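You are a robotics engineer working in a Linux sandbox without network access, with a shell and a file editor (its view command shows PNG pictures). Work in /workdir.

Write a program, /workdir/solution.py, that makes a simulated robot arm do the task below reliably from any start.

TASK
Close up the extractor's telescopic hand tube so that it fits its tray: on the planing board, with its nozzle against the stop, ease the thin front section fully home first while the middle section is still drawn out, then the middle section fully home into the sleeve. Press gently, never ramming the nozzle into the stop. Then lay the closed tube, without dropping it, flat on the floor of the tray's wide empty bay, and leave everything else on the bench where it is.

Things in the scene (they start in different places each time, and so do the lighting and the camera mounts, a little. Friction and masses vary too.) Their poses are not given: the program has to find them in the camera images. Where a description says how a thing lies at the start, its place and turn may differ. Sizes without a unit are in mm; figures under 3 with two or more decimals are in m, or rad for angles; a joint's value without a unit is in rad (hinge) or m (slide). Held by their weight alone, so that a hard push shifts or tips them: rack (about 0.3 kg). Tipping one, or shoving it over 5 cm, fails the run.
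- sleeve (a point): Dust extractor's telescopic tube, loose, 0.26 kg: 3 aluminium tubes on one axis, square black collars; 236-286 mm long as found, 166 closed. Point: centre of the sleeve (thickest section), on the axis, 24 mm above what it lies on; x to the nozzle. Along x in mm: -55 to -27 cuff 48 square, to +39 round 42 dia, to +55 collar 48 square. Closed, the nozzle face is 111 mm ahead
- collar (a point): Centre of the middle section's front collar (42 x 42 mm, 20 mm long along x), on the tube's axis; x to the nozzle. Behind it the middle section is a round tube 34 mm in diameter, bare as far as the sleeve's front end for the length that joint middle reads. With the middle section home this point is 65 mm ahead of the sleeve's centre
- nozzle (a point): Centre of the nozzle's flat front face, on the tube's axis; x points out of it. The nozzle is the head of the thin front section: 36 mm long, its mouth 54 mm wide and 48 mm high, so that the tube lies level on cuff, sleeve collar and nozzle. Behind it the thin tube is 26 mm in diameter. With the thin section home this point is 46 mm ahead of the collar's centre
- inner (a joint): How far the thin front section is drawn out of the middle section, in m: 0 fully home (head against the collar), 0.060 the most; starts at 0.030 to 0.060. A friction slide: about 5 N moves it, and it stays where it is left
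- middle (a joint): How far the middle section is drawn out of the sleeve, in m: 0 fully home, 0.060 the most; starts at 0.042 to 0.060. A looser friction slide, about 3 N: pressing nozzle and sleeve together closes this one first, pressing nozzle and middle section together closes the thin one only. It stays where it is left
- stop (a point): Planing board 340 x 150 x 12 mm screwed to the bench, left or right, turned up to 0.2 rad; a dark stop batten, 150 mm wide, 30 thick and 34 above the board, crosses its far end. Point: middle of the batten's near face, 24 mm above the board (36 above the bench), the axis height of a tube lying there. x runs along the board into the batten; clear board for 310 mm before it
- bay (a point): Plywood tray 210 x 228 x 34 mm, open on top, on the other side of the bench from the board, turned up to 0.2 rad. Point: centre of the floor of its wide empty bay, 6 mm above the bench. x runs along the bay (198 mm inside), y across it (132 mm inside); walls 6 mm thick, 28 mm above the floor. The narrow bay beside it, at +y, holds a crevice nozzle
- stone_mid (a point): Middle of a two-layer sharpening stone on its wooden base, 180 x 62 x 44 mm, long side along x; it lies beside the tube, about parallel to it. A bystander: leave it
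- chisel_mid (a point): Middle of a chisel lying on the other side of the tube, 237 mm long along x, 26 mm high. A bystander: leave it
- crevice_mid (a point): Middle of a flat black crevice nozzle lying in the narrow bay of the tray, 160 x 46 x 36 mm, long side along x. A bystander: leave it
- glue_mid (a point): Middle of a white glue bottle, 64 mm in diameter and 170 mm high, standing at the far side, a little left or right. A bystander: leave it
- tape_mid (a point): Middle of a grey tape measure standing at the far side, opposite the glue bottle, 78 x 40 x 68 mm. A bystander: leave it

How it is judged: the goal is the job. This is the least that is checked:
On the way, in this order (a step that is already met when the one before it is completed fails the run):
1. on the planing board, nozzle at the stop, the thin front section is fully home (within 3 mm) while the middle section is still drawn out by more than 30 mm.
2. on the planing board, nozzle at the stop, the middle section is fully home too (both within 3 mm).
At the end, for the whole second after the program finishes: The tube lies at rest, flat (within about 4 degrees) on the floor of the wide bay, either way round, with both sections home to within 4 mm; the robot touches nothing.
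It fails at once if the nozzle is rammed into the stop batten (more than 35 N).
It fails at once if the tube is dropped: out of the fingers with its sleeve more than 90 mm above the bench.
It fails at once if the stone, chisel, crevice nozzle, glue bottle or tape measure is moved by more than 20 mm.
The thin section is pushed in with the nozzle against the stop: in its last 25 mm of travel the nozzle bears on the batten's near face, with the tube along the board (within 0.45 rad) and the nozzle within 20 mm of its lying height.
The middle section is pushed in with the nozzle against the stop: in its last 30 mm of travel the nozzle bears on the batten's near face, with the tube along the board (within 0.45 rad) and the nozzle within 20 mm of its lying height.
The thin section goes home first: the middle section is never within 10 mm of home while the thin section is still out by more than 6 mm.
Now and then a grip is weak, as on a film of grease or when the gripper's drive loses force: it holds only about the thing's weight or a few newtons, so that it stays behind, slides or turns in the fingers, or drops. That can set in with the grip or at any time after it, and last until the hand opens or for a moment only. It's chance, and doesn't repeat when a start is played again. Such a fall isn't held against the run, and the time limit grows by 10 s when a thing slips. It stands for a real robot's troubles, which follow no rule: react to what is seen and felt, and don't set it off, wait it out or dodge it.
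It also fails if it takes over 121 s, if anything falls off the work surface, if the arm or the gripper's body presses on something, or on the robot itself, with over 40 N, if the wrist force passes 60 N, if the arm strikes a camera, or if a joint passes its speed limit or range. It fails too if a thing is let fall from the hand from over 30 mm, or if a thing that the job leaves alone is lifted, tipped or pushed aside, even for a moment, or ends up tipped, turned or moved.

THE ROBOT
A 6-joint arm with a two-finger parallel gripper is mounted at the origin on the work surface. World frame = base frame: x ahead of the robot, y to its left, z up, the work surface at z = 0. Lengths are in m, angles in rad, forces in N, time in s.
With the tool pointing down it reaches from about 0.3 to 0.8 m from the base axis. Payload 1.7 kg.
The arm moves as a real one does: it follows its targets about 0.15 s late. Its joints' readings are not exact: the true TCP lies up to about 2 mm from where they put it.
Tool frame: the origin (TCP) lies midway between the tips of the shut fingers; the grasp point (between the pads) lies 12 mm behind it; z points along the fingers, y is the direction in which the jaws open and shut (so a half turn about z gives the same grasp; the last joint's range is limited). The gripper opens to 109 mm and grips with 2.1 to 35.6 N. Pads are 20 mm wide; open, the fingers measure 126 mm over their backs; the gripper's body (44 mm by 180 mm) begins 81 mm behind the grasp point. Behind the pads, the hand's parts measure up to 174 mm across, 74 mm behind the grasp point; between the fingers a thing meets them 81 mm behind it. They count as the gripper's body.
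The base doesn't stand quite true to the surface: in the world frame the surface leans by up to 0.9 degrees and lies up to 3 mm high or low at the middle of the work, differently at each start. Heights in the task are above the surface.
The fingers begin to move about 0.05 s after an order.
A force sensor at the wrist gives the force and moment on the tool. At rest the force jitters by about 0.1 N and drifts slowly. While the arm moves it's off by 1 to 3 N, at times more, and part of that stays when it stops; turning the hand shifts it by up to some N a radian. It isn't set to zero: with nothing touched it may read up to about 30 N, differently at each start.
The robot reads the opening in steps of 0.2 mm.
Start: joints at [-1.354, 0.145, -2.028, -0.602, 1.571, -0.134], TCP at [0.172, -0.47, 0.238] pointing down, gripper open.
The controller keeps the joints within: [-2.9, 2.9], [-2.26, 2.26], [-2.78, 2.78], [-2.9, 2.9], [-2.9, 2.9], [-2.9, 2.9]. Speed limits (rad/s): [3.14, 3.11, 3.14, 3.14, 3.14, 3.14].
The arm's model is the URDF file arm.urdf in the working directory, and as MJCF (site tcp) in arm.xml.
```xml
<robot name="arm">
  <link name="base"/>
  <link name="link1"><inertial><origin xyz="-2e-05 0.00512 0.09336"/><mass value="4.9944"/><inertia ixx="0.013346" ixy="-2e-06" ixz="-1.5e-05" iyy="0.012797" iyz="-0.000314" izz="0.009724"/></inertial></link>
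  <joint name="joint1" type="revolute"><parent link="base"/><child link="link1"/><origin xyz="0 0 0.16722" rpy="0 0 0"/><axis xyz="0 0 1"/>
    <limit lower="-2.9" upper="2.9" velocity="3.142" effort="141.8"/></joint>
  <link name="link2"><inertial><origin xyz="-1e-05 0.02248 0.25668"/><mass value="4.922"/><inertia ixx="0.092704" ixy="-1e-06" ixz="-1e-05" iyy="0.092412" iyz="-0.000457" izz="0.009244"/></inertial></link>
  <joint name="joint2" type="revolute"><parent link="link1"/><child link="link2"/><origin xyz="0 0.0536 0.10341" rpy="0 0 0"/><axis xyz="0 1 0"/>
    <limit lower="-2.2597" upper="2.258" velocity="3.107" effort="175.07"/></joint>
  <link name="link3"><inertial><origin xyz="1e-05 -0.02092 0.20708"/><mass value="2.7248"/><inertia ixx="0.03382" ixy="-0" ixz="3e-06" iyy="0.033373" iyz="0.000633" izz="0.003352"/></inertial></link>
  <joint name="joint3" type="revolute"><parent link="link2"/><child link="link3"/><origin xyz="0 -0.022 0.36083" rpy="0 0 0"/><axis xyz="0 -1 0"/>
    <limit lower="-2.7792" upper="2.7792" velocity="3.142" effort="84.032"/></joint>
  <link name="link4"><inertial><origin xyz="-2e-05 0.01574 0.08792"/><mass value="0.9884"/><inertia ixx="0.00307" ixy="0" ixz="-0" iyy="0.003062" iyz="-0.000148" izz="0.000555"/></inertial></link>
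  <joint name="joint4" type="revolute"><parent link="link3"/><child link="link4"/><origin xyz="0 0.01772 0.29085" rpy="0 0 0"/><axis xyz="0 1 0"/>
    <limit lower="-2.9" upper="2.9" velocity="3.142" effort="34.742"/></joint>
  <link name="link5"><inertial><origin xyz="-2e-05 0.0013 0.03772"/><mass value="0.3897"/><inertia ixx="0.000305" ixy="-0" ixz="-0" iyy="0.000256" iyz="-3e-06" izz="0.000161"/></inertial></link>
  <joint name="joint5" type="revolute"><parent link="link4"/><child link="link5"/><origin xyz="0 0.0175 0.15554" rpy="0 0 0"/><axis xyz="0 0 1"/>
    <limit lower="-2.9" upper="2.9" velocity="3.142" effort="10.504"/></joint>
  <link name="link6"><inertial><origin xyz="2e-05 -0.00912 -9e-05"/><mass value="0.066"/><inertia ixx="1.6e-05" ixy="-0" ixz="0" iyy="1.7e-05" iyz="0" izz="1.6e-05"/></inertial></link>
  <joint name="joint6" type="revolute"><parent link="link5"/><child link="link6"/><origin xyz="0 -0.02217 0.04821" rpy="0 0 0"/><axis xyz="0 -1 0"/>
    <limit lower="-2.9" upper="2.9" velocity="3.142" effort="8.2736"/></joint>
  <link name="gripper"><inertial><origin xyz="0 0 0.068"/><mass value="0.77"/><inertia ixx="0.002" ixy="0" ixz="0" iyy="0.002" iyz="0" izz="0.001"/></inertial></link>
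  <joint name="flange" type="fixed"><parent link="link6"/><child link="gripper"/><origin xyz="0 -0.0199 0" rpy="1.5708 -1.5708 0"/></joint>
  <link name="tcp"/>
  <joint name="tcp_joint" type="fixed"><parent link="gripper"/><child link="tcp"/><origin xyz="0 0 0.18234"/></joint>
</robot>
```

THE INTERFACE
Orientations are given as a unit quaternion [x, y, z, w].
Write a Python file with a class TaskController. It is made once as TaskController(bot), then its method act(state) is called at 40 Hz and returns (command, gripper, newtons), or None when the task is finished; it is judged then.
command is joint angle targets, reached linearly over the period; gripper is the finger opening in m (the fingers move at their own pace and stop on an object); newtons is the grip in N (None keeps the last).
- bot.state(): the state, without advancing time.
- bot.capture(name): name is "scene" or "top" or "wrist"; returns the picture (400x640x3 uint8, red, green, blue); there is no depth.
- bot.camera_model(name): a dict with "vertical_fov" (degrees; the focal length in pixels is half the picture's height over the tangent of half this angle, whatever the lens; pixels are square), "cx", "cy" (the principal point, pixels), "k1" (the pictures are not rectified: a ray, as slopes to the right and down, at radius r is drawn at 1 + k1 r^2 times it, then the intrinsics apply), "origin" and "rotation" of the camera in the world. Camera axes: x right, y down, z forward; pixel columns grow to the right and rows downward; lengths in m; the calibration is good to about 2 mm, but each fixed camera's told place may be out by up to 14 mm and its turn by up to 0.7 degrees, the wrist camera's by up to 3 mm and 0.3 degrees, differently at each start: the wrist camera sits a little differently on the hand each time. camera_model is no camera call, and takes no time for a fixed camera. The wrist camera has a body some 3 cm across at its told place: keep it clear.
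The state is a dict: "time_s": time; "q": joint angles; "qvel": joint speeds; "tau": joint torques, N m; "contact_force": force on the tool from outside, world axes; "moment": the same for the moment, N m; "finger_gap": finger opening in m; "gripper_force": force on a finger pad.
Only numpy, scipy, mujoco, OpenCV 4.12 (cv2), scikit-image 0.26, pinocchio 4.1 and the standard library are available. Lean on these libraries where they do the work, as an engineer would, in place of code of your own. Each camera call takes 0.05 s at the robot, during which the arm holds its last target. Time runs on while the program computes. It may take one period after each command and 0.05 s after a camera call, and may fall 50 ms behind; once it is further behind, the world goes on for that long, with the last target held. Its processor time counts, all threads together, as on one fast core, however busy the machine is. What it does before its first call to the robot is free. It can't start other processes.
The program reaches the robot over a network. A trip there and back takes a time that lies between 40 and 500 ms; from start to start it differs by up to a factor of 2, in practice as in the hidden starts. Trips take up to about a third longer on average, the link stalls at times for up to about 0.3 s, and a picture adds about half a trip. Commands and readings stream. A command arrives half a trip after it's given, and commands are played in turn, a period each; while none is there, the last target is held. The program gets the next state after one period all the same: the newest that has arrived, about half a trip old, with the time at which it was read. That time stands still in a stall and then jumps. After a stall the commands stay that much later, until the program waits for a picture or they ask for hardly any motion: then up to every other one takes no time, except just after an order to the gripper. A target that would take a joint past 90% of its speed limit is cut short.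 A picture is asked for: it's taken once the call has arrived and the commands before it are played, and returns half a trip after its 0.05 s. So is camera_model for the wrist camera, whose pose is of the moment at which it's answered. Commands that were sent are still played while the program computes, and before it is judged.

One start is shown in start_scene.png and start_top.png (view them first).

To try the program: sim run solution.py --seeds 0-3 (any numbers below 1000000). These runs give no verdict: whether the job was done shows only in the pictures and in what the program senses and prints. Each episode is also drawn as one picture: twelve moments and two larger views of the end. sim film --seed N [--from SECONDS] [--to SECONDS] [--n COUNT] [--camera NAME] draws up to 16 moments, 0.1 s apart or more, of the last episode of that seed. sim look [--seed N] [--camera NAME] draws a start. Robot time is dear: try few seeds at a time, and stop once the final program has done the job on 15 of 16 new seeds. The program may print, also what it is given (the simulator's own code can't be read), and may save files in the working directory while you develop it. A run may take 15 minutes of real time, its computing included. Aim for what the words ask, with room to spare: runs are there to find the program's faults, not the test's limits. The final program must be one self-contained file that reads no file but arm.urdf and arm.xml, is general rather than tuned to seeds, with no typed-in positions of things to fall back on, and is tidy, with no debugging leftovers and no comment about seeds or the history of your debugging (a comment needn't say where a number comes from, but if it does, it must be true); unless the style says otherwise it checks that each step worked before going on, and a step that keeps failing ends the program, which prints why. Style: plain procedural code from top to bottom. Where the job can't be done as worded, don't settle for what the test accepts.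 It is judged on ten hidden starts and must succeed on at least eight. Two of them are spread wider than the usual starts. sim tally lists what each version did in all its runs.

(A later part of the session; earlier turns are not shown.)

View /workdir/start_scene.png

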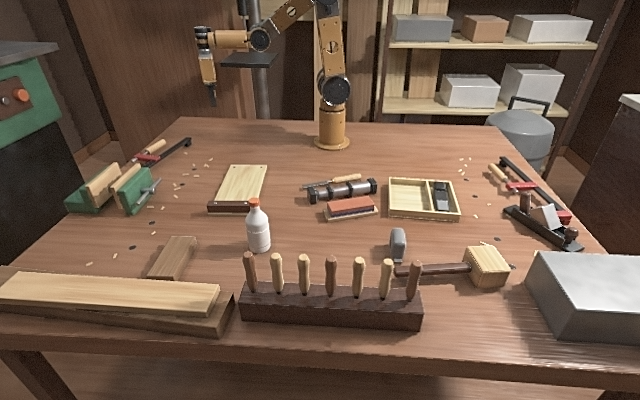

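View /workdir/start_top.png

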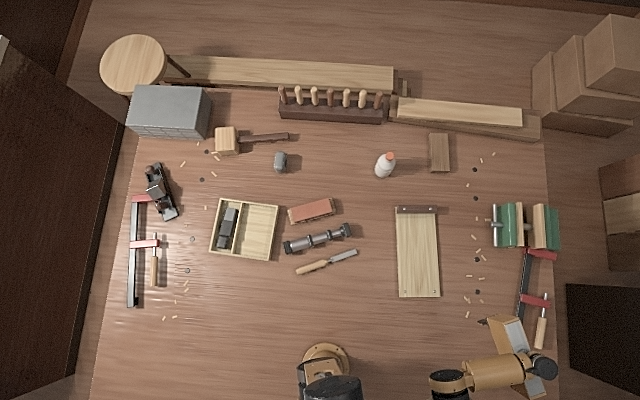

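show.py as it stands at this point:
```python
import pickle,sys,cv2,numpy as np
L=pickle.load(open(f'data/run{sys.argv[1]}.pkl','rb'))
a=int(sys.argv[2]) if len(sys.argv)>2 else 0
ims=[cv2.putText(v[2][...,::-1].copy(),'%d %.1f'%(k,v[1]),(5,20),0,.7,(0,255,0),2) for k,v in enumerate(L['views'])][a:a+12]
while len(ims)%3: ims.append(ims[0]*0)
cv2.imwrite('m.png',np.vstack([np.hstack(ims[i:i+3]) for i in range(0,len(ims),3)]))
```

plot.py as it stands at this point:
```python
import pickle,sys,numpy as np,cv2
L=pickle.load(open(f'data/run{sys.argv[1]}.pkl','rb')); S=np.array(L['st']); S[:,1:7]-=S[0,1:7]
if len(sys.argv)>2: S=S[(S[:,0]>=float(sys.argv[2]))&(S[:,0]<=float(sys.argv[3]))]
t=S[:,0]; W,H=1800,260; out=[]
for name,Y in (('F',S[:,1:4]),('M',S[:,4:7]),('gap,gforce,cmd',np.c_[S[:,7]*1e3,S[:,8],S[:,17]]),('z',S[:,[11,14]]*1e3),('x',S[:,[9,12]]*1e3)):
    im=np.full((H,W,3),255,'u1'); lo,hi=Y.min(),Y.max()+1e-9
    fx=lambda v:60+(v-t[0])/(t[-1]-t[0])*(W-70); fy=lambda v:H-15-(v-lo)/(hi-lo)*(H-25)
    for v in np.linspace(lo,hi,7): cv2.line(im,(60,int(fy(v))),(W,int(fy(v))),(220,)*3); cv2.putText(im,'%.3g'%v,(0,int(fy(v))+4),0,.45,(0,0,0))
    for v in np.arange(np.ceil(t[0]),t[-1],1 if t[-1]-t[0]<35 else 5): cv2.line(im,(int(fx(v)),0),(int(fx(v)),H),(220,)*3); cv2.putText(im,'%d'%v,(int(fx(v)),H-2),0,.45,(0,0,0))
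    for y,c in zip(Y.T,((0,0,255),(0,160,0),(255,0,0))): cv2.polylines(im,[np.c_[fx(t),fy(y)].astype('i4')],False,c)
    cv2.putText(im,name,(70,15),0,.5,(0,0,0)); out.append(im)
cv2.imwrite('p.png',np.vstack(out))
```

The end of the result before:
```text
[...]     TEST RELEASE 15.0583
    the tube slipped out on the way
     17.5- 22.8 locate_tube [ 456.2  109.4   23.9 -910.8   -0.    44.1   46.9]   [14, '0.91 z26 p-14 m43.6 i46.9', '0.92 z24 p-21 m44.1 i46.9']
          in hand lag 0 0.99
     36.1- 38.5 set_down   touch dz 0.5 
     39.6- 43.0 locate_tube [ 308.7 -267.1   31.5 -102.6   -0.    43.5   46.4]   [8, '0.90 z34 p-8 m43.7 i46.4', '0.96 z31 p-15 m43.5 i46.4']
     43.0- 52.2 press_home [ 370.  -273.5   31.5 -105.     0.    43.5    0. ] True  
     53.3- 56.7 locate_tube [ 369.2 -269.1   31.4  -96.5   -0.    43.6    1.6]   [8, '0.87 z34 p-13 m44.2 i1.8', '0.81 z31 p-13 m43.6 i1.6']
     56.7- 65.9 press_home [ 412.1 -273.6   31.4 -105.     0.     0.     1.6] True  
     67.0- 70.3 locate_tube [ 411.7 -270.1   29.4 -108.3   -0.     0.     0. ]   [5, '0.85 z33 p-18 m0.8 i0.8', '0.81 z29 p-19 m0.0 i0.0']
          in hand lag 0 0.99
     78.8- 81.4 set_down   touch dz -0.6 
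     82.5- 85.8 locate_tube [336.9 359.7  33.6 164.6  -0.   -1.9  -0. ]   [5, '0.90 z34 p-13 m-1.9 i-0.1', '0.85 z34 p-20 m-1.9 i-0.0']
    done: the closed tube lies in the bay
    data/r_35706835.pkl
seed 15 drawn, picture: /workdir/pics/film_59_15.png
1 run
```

```bash
cd /workdir; python3 show.py 12 15; python3 plot.py 12 60 118; cp m.png q.png; python3 - <<'E'
import pickle,cv2,numpy as np
L=pickle.load(open('data/run12.pkl','rb')); a=L['views'][10][2]
L=pickle.load(open('data/run15.pkl','rb')); v=L['views']
cv2.imwrite('m.png',np.vstack([np.hstack([a,v[3][2]]),np.hstack([v[7][2],v[8][2]])])[...,::-1])
E
```

View /workdir/q.png

View /workdir/p.png

View /workdir/m.png

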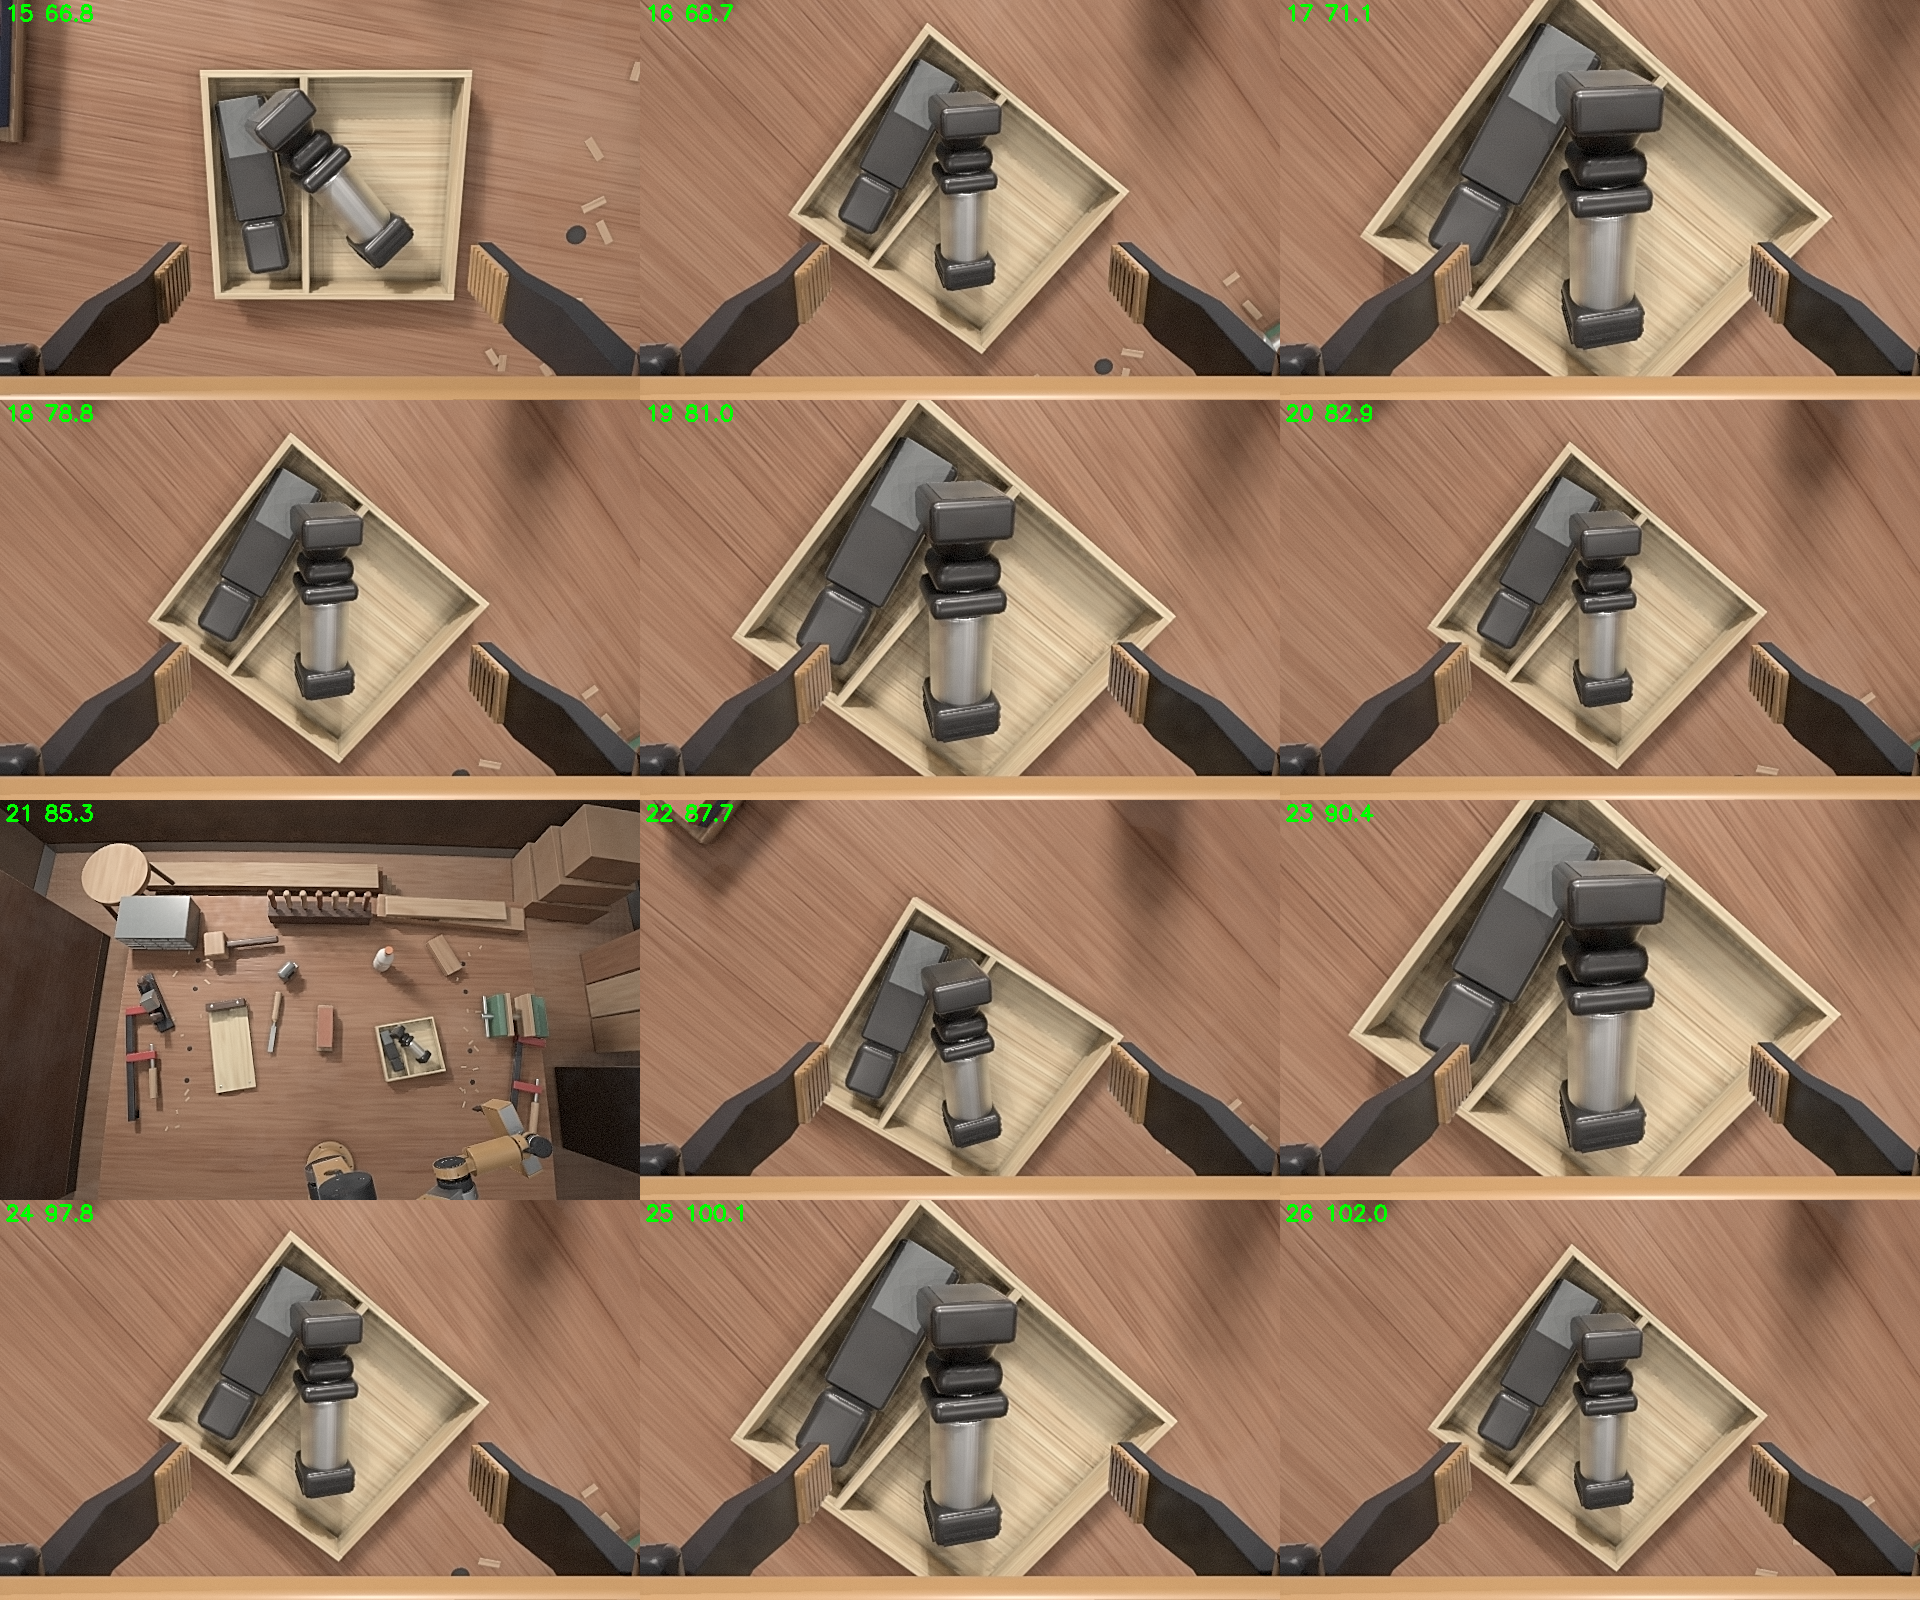

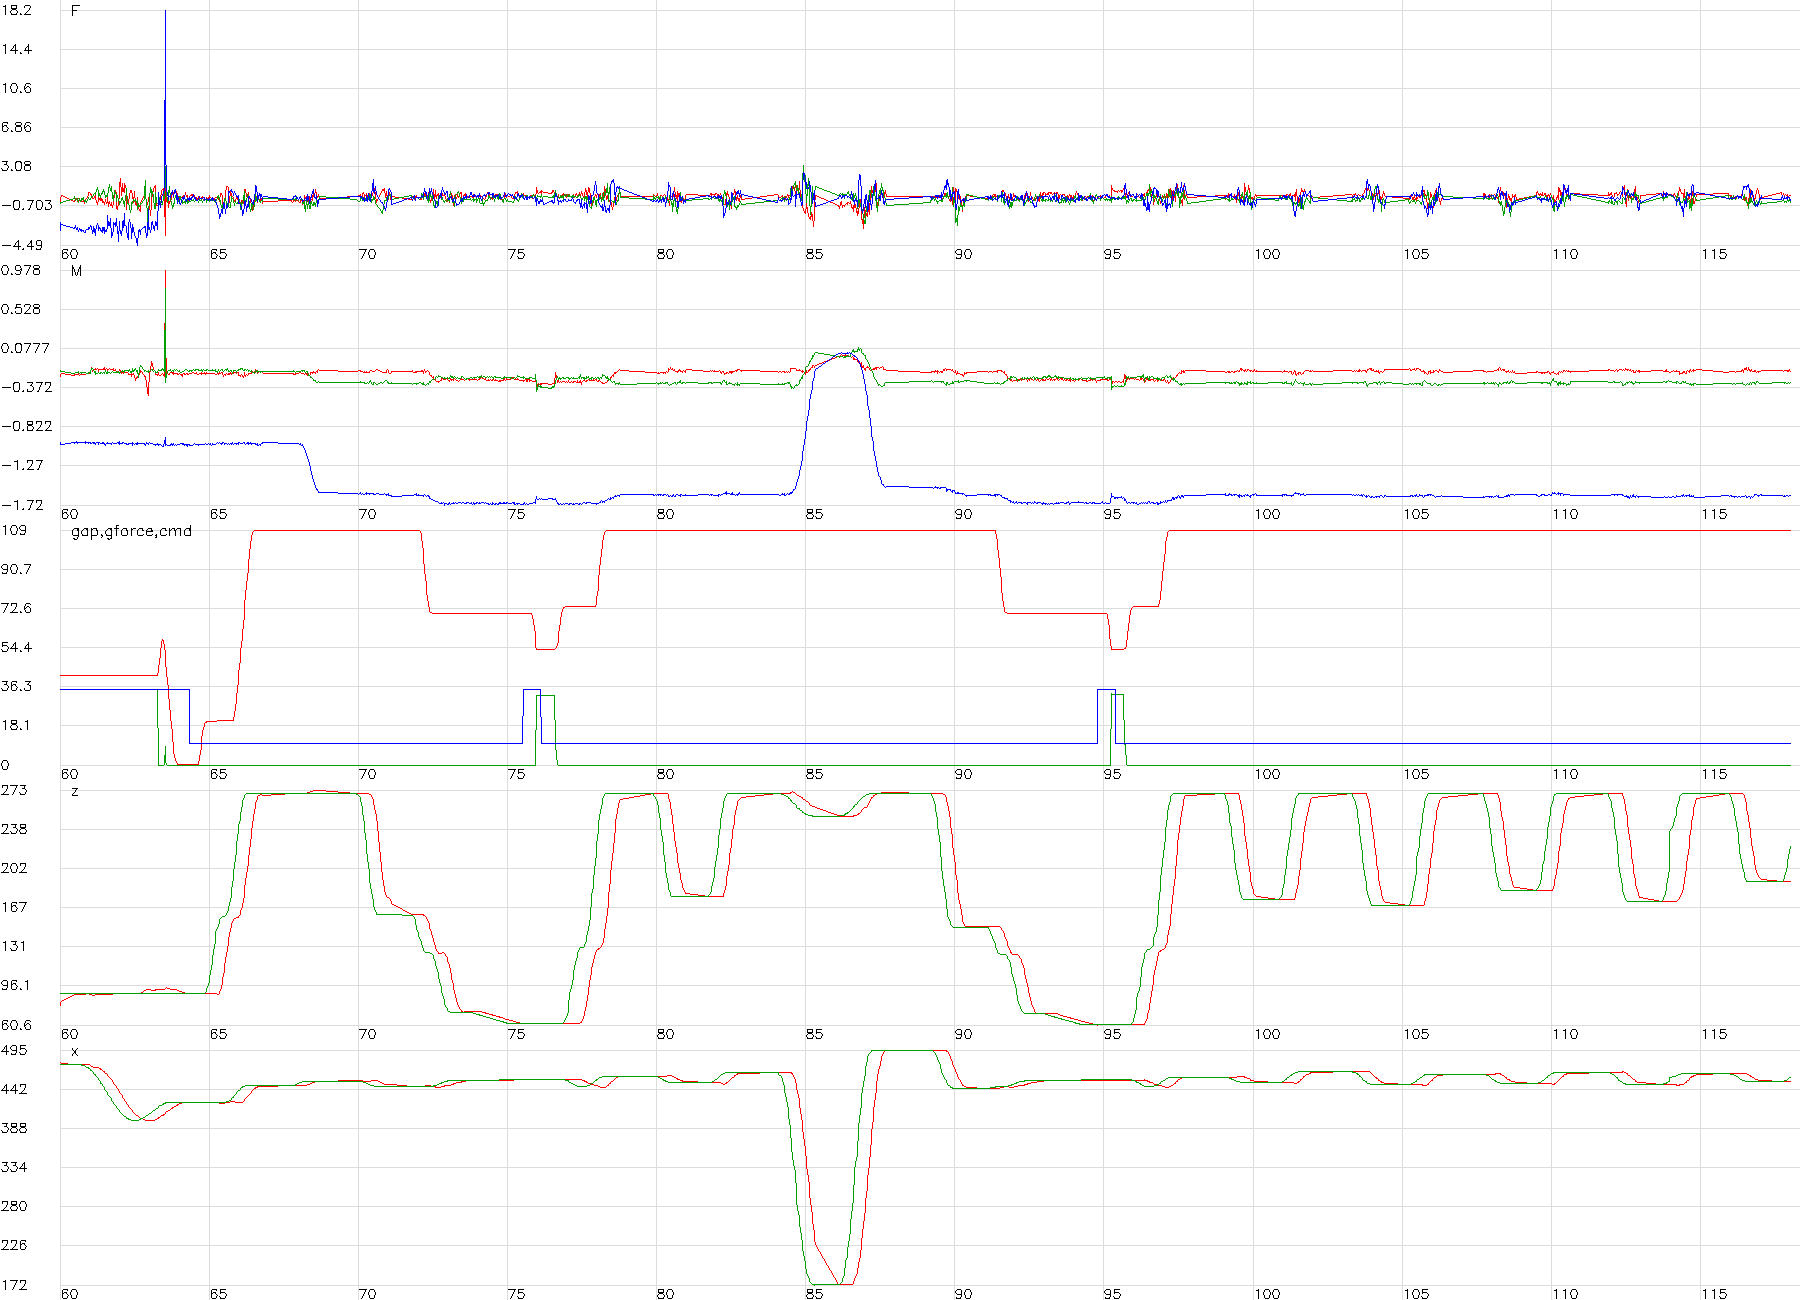

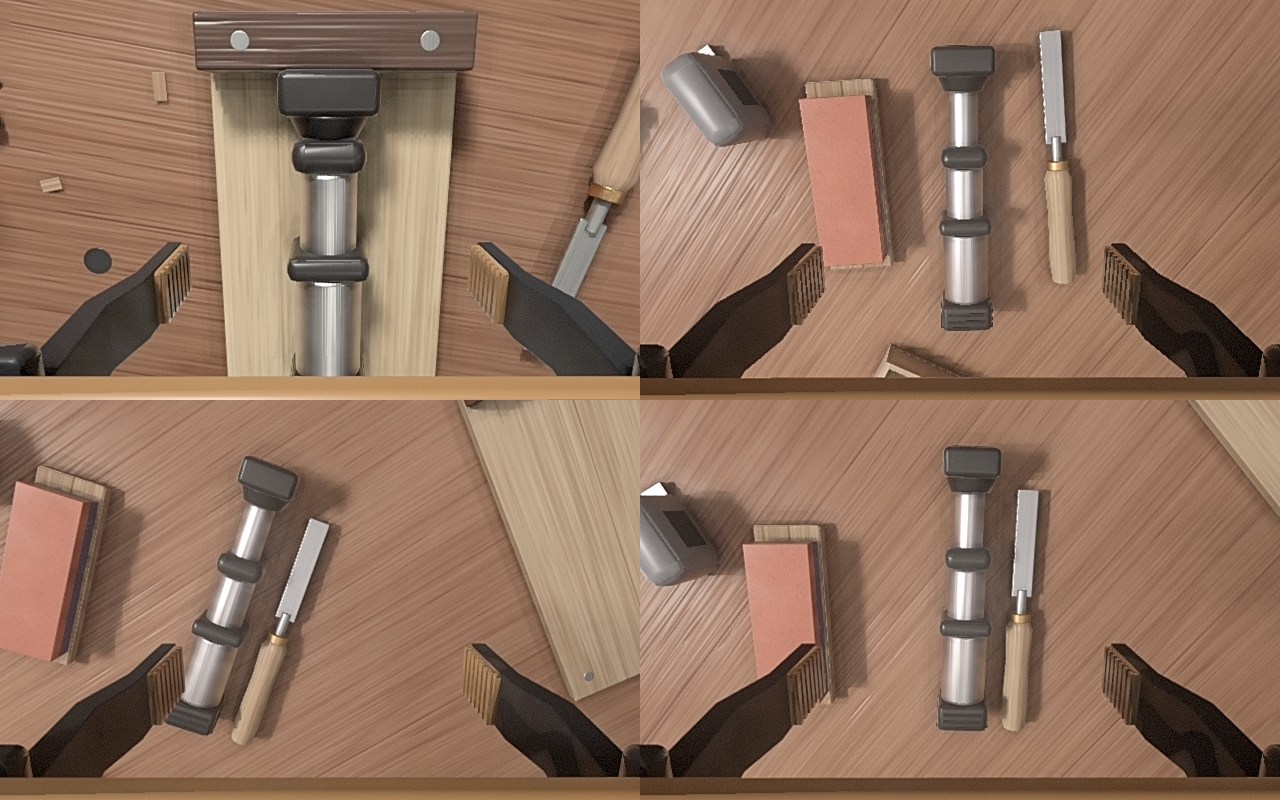

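```bash
cd /workdir; cat > press.py <<'E'
import pickle,sys,numpy as np
for s in sys.argv[1:]:
    L=pickle.load(open(f'data/run{s}.pkl','rb')); S=np.array(L['st']); ev=L['ev']; o=[]
    for k,e in enumerate(ev):
        if e[0]=='press_home' and e[2]=='in':
            try: g=[x for x in ev[k:] if x[0]=='grasp' and x[2]=='out'][0][1]; z=[x for x in ev[k:] if x[0]=='press_home' and x[2]=='out'][0][1]
            except IndexError: continue
            f0=S[g-35:g-30,1:4].mean(0); y=S[z,15]; u=np.array([np.cos(y),np.sin(y),0]); F=S[g:z+30,1:4]-f0; f=-F@u; n=z-g
            o.append('slide %.1f (max %.1f) peak %.1f Fz %.1f..%.1f'%(np.median(f[n//2:n-20]) if n>45 else 0,f[:max(n-25,1)].max(),f.max(),F[:max(n-25,1),2].min(),F[:max(n-25,1),2].max()))
    print(s,' | '.join(o))
E
python3 press.py 0 1 2 3 4 5 6 7 8 9 10 11 12 15
```

```text
0 slide 5.8 (max 7.3) peak 18.9 Fz -3.0..3.5 | slide 3.6 (max 5.6) peak 16.9 Fz -2.7..4.5
1 slide 5.5 (max 6.6) peak 17.4 Fz 0.4..8.2 | slide 3.3 (max 4.2) peak 17.3 Fz -2.3..1.9
2 slide 6.0 (max 8.3) peak 16.9 Fz -0.2..6.5 | slide 3.6 (max 5.1) peak 17.1 Fz -3.1..4.0
3 slide 6.0 (max 7.3) peak 15.9 Fz 0.8..7.7 | slide 3.9 (max 5.6) peak 17.6 Fz -3.0..5.5
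4 slide 5.6 (max 7.1) peak 17.5 Fz -1.5..5.5 | slide 2.9 (max 5.1) peak 16.4 Fz -3.2..4.7
5 slide 5.7 (max 7.4) peak 19.1 Fz 0.2..9.4 | slide 4.3 (max 4.9) peak 15.4 Fz -3.3..2.4
6 slide 5.3 (max 6.6) peak 17.1 Fz -1.3..5.3 | slide 3.9 (max 4.7) peak 16.7 Fz -3.3..2.9
7 slide 5.9 (max 7.6) peak 17.2 Fz 0.8..7.2 | slide 3.1 (max 5.7) peak 17.4 Fz -3.1..4.5
8 slide 5.7 (max 7.6) peak 18.7 Fz -0.4..6.6 | slide 4.1 (max 4.8) peak 19.5 Fz -2.9..2.6
9 slide 5.6 (max 7.2) peak 19.4 Fz -1.5..4.6 | slide 3.5 (max 4.1) peak 18.2 Fz -2.8..0.6
10 slide 5.0 (max 6.4) peak 16.7 Fz -0.4..5.8 | slide 3.6 (max 4.3) peak 15.7 Fz -2.0..2.0
11 slide 5.8 (max 7.5) peak 19.6 Fz 0.1..6.9 | slide 4.4 (max 5.5) peak 20.1 Fz -3.0..4.0
12 slide 5.8 (max 7.3) peak 18.3 Fz 0.1..8.2 | slide 4.7 (max 5.3) peak 18.2 Fz -2.9..5.1
15 slide 5.5 (max 7.3) peak 16.7 Fz 0.2..6.3 | slide 3.0 (max 4.8) peak 15.9 Fz -1.4..6.1
```

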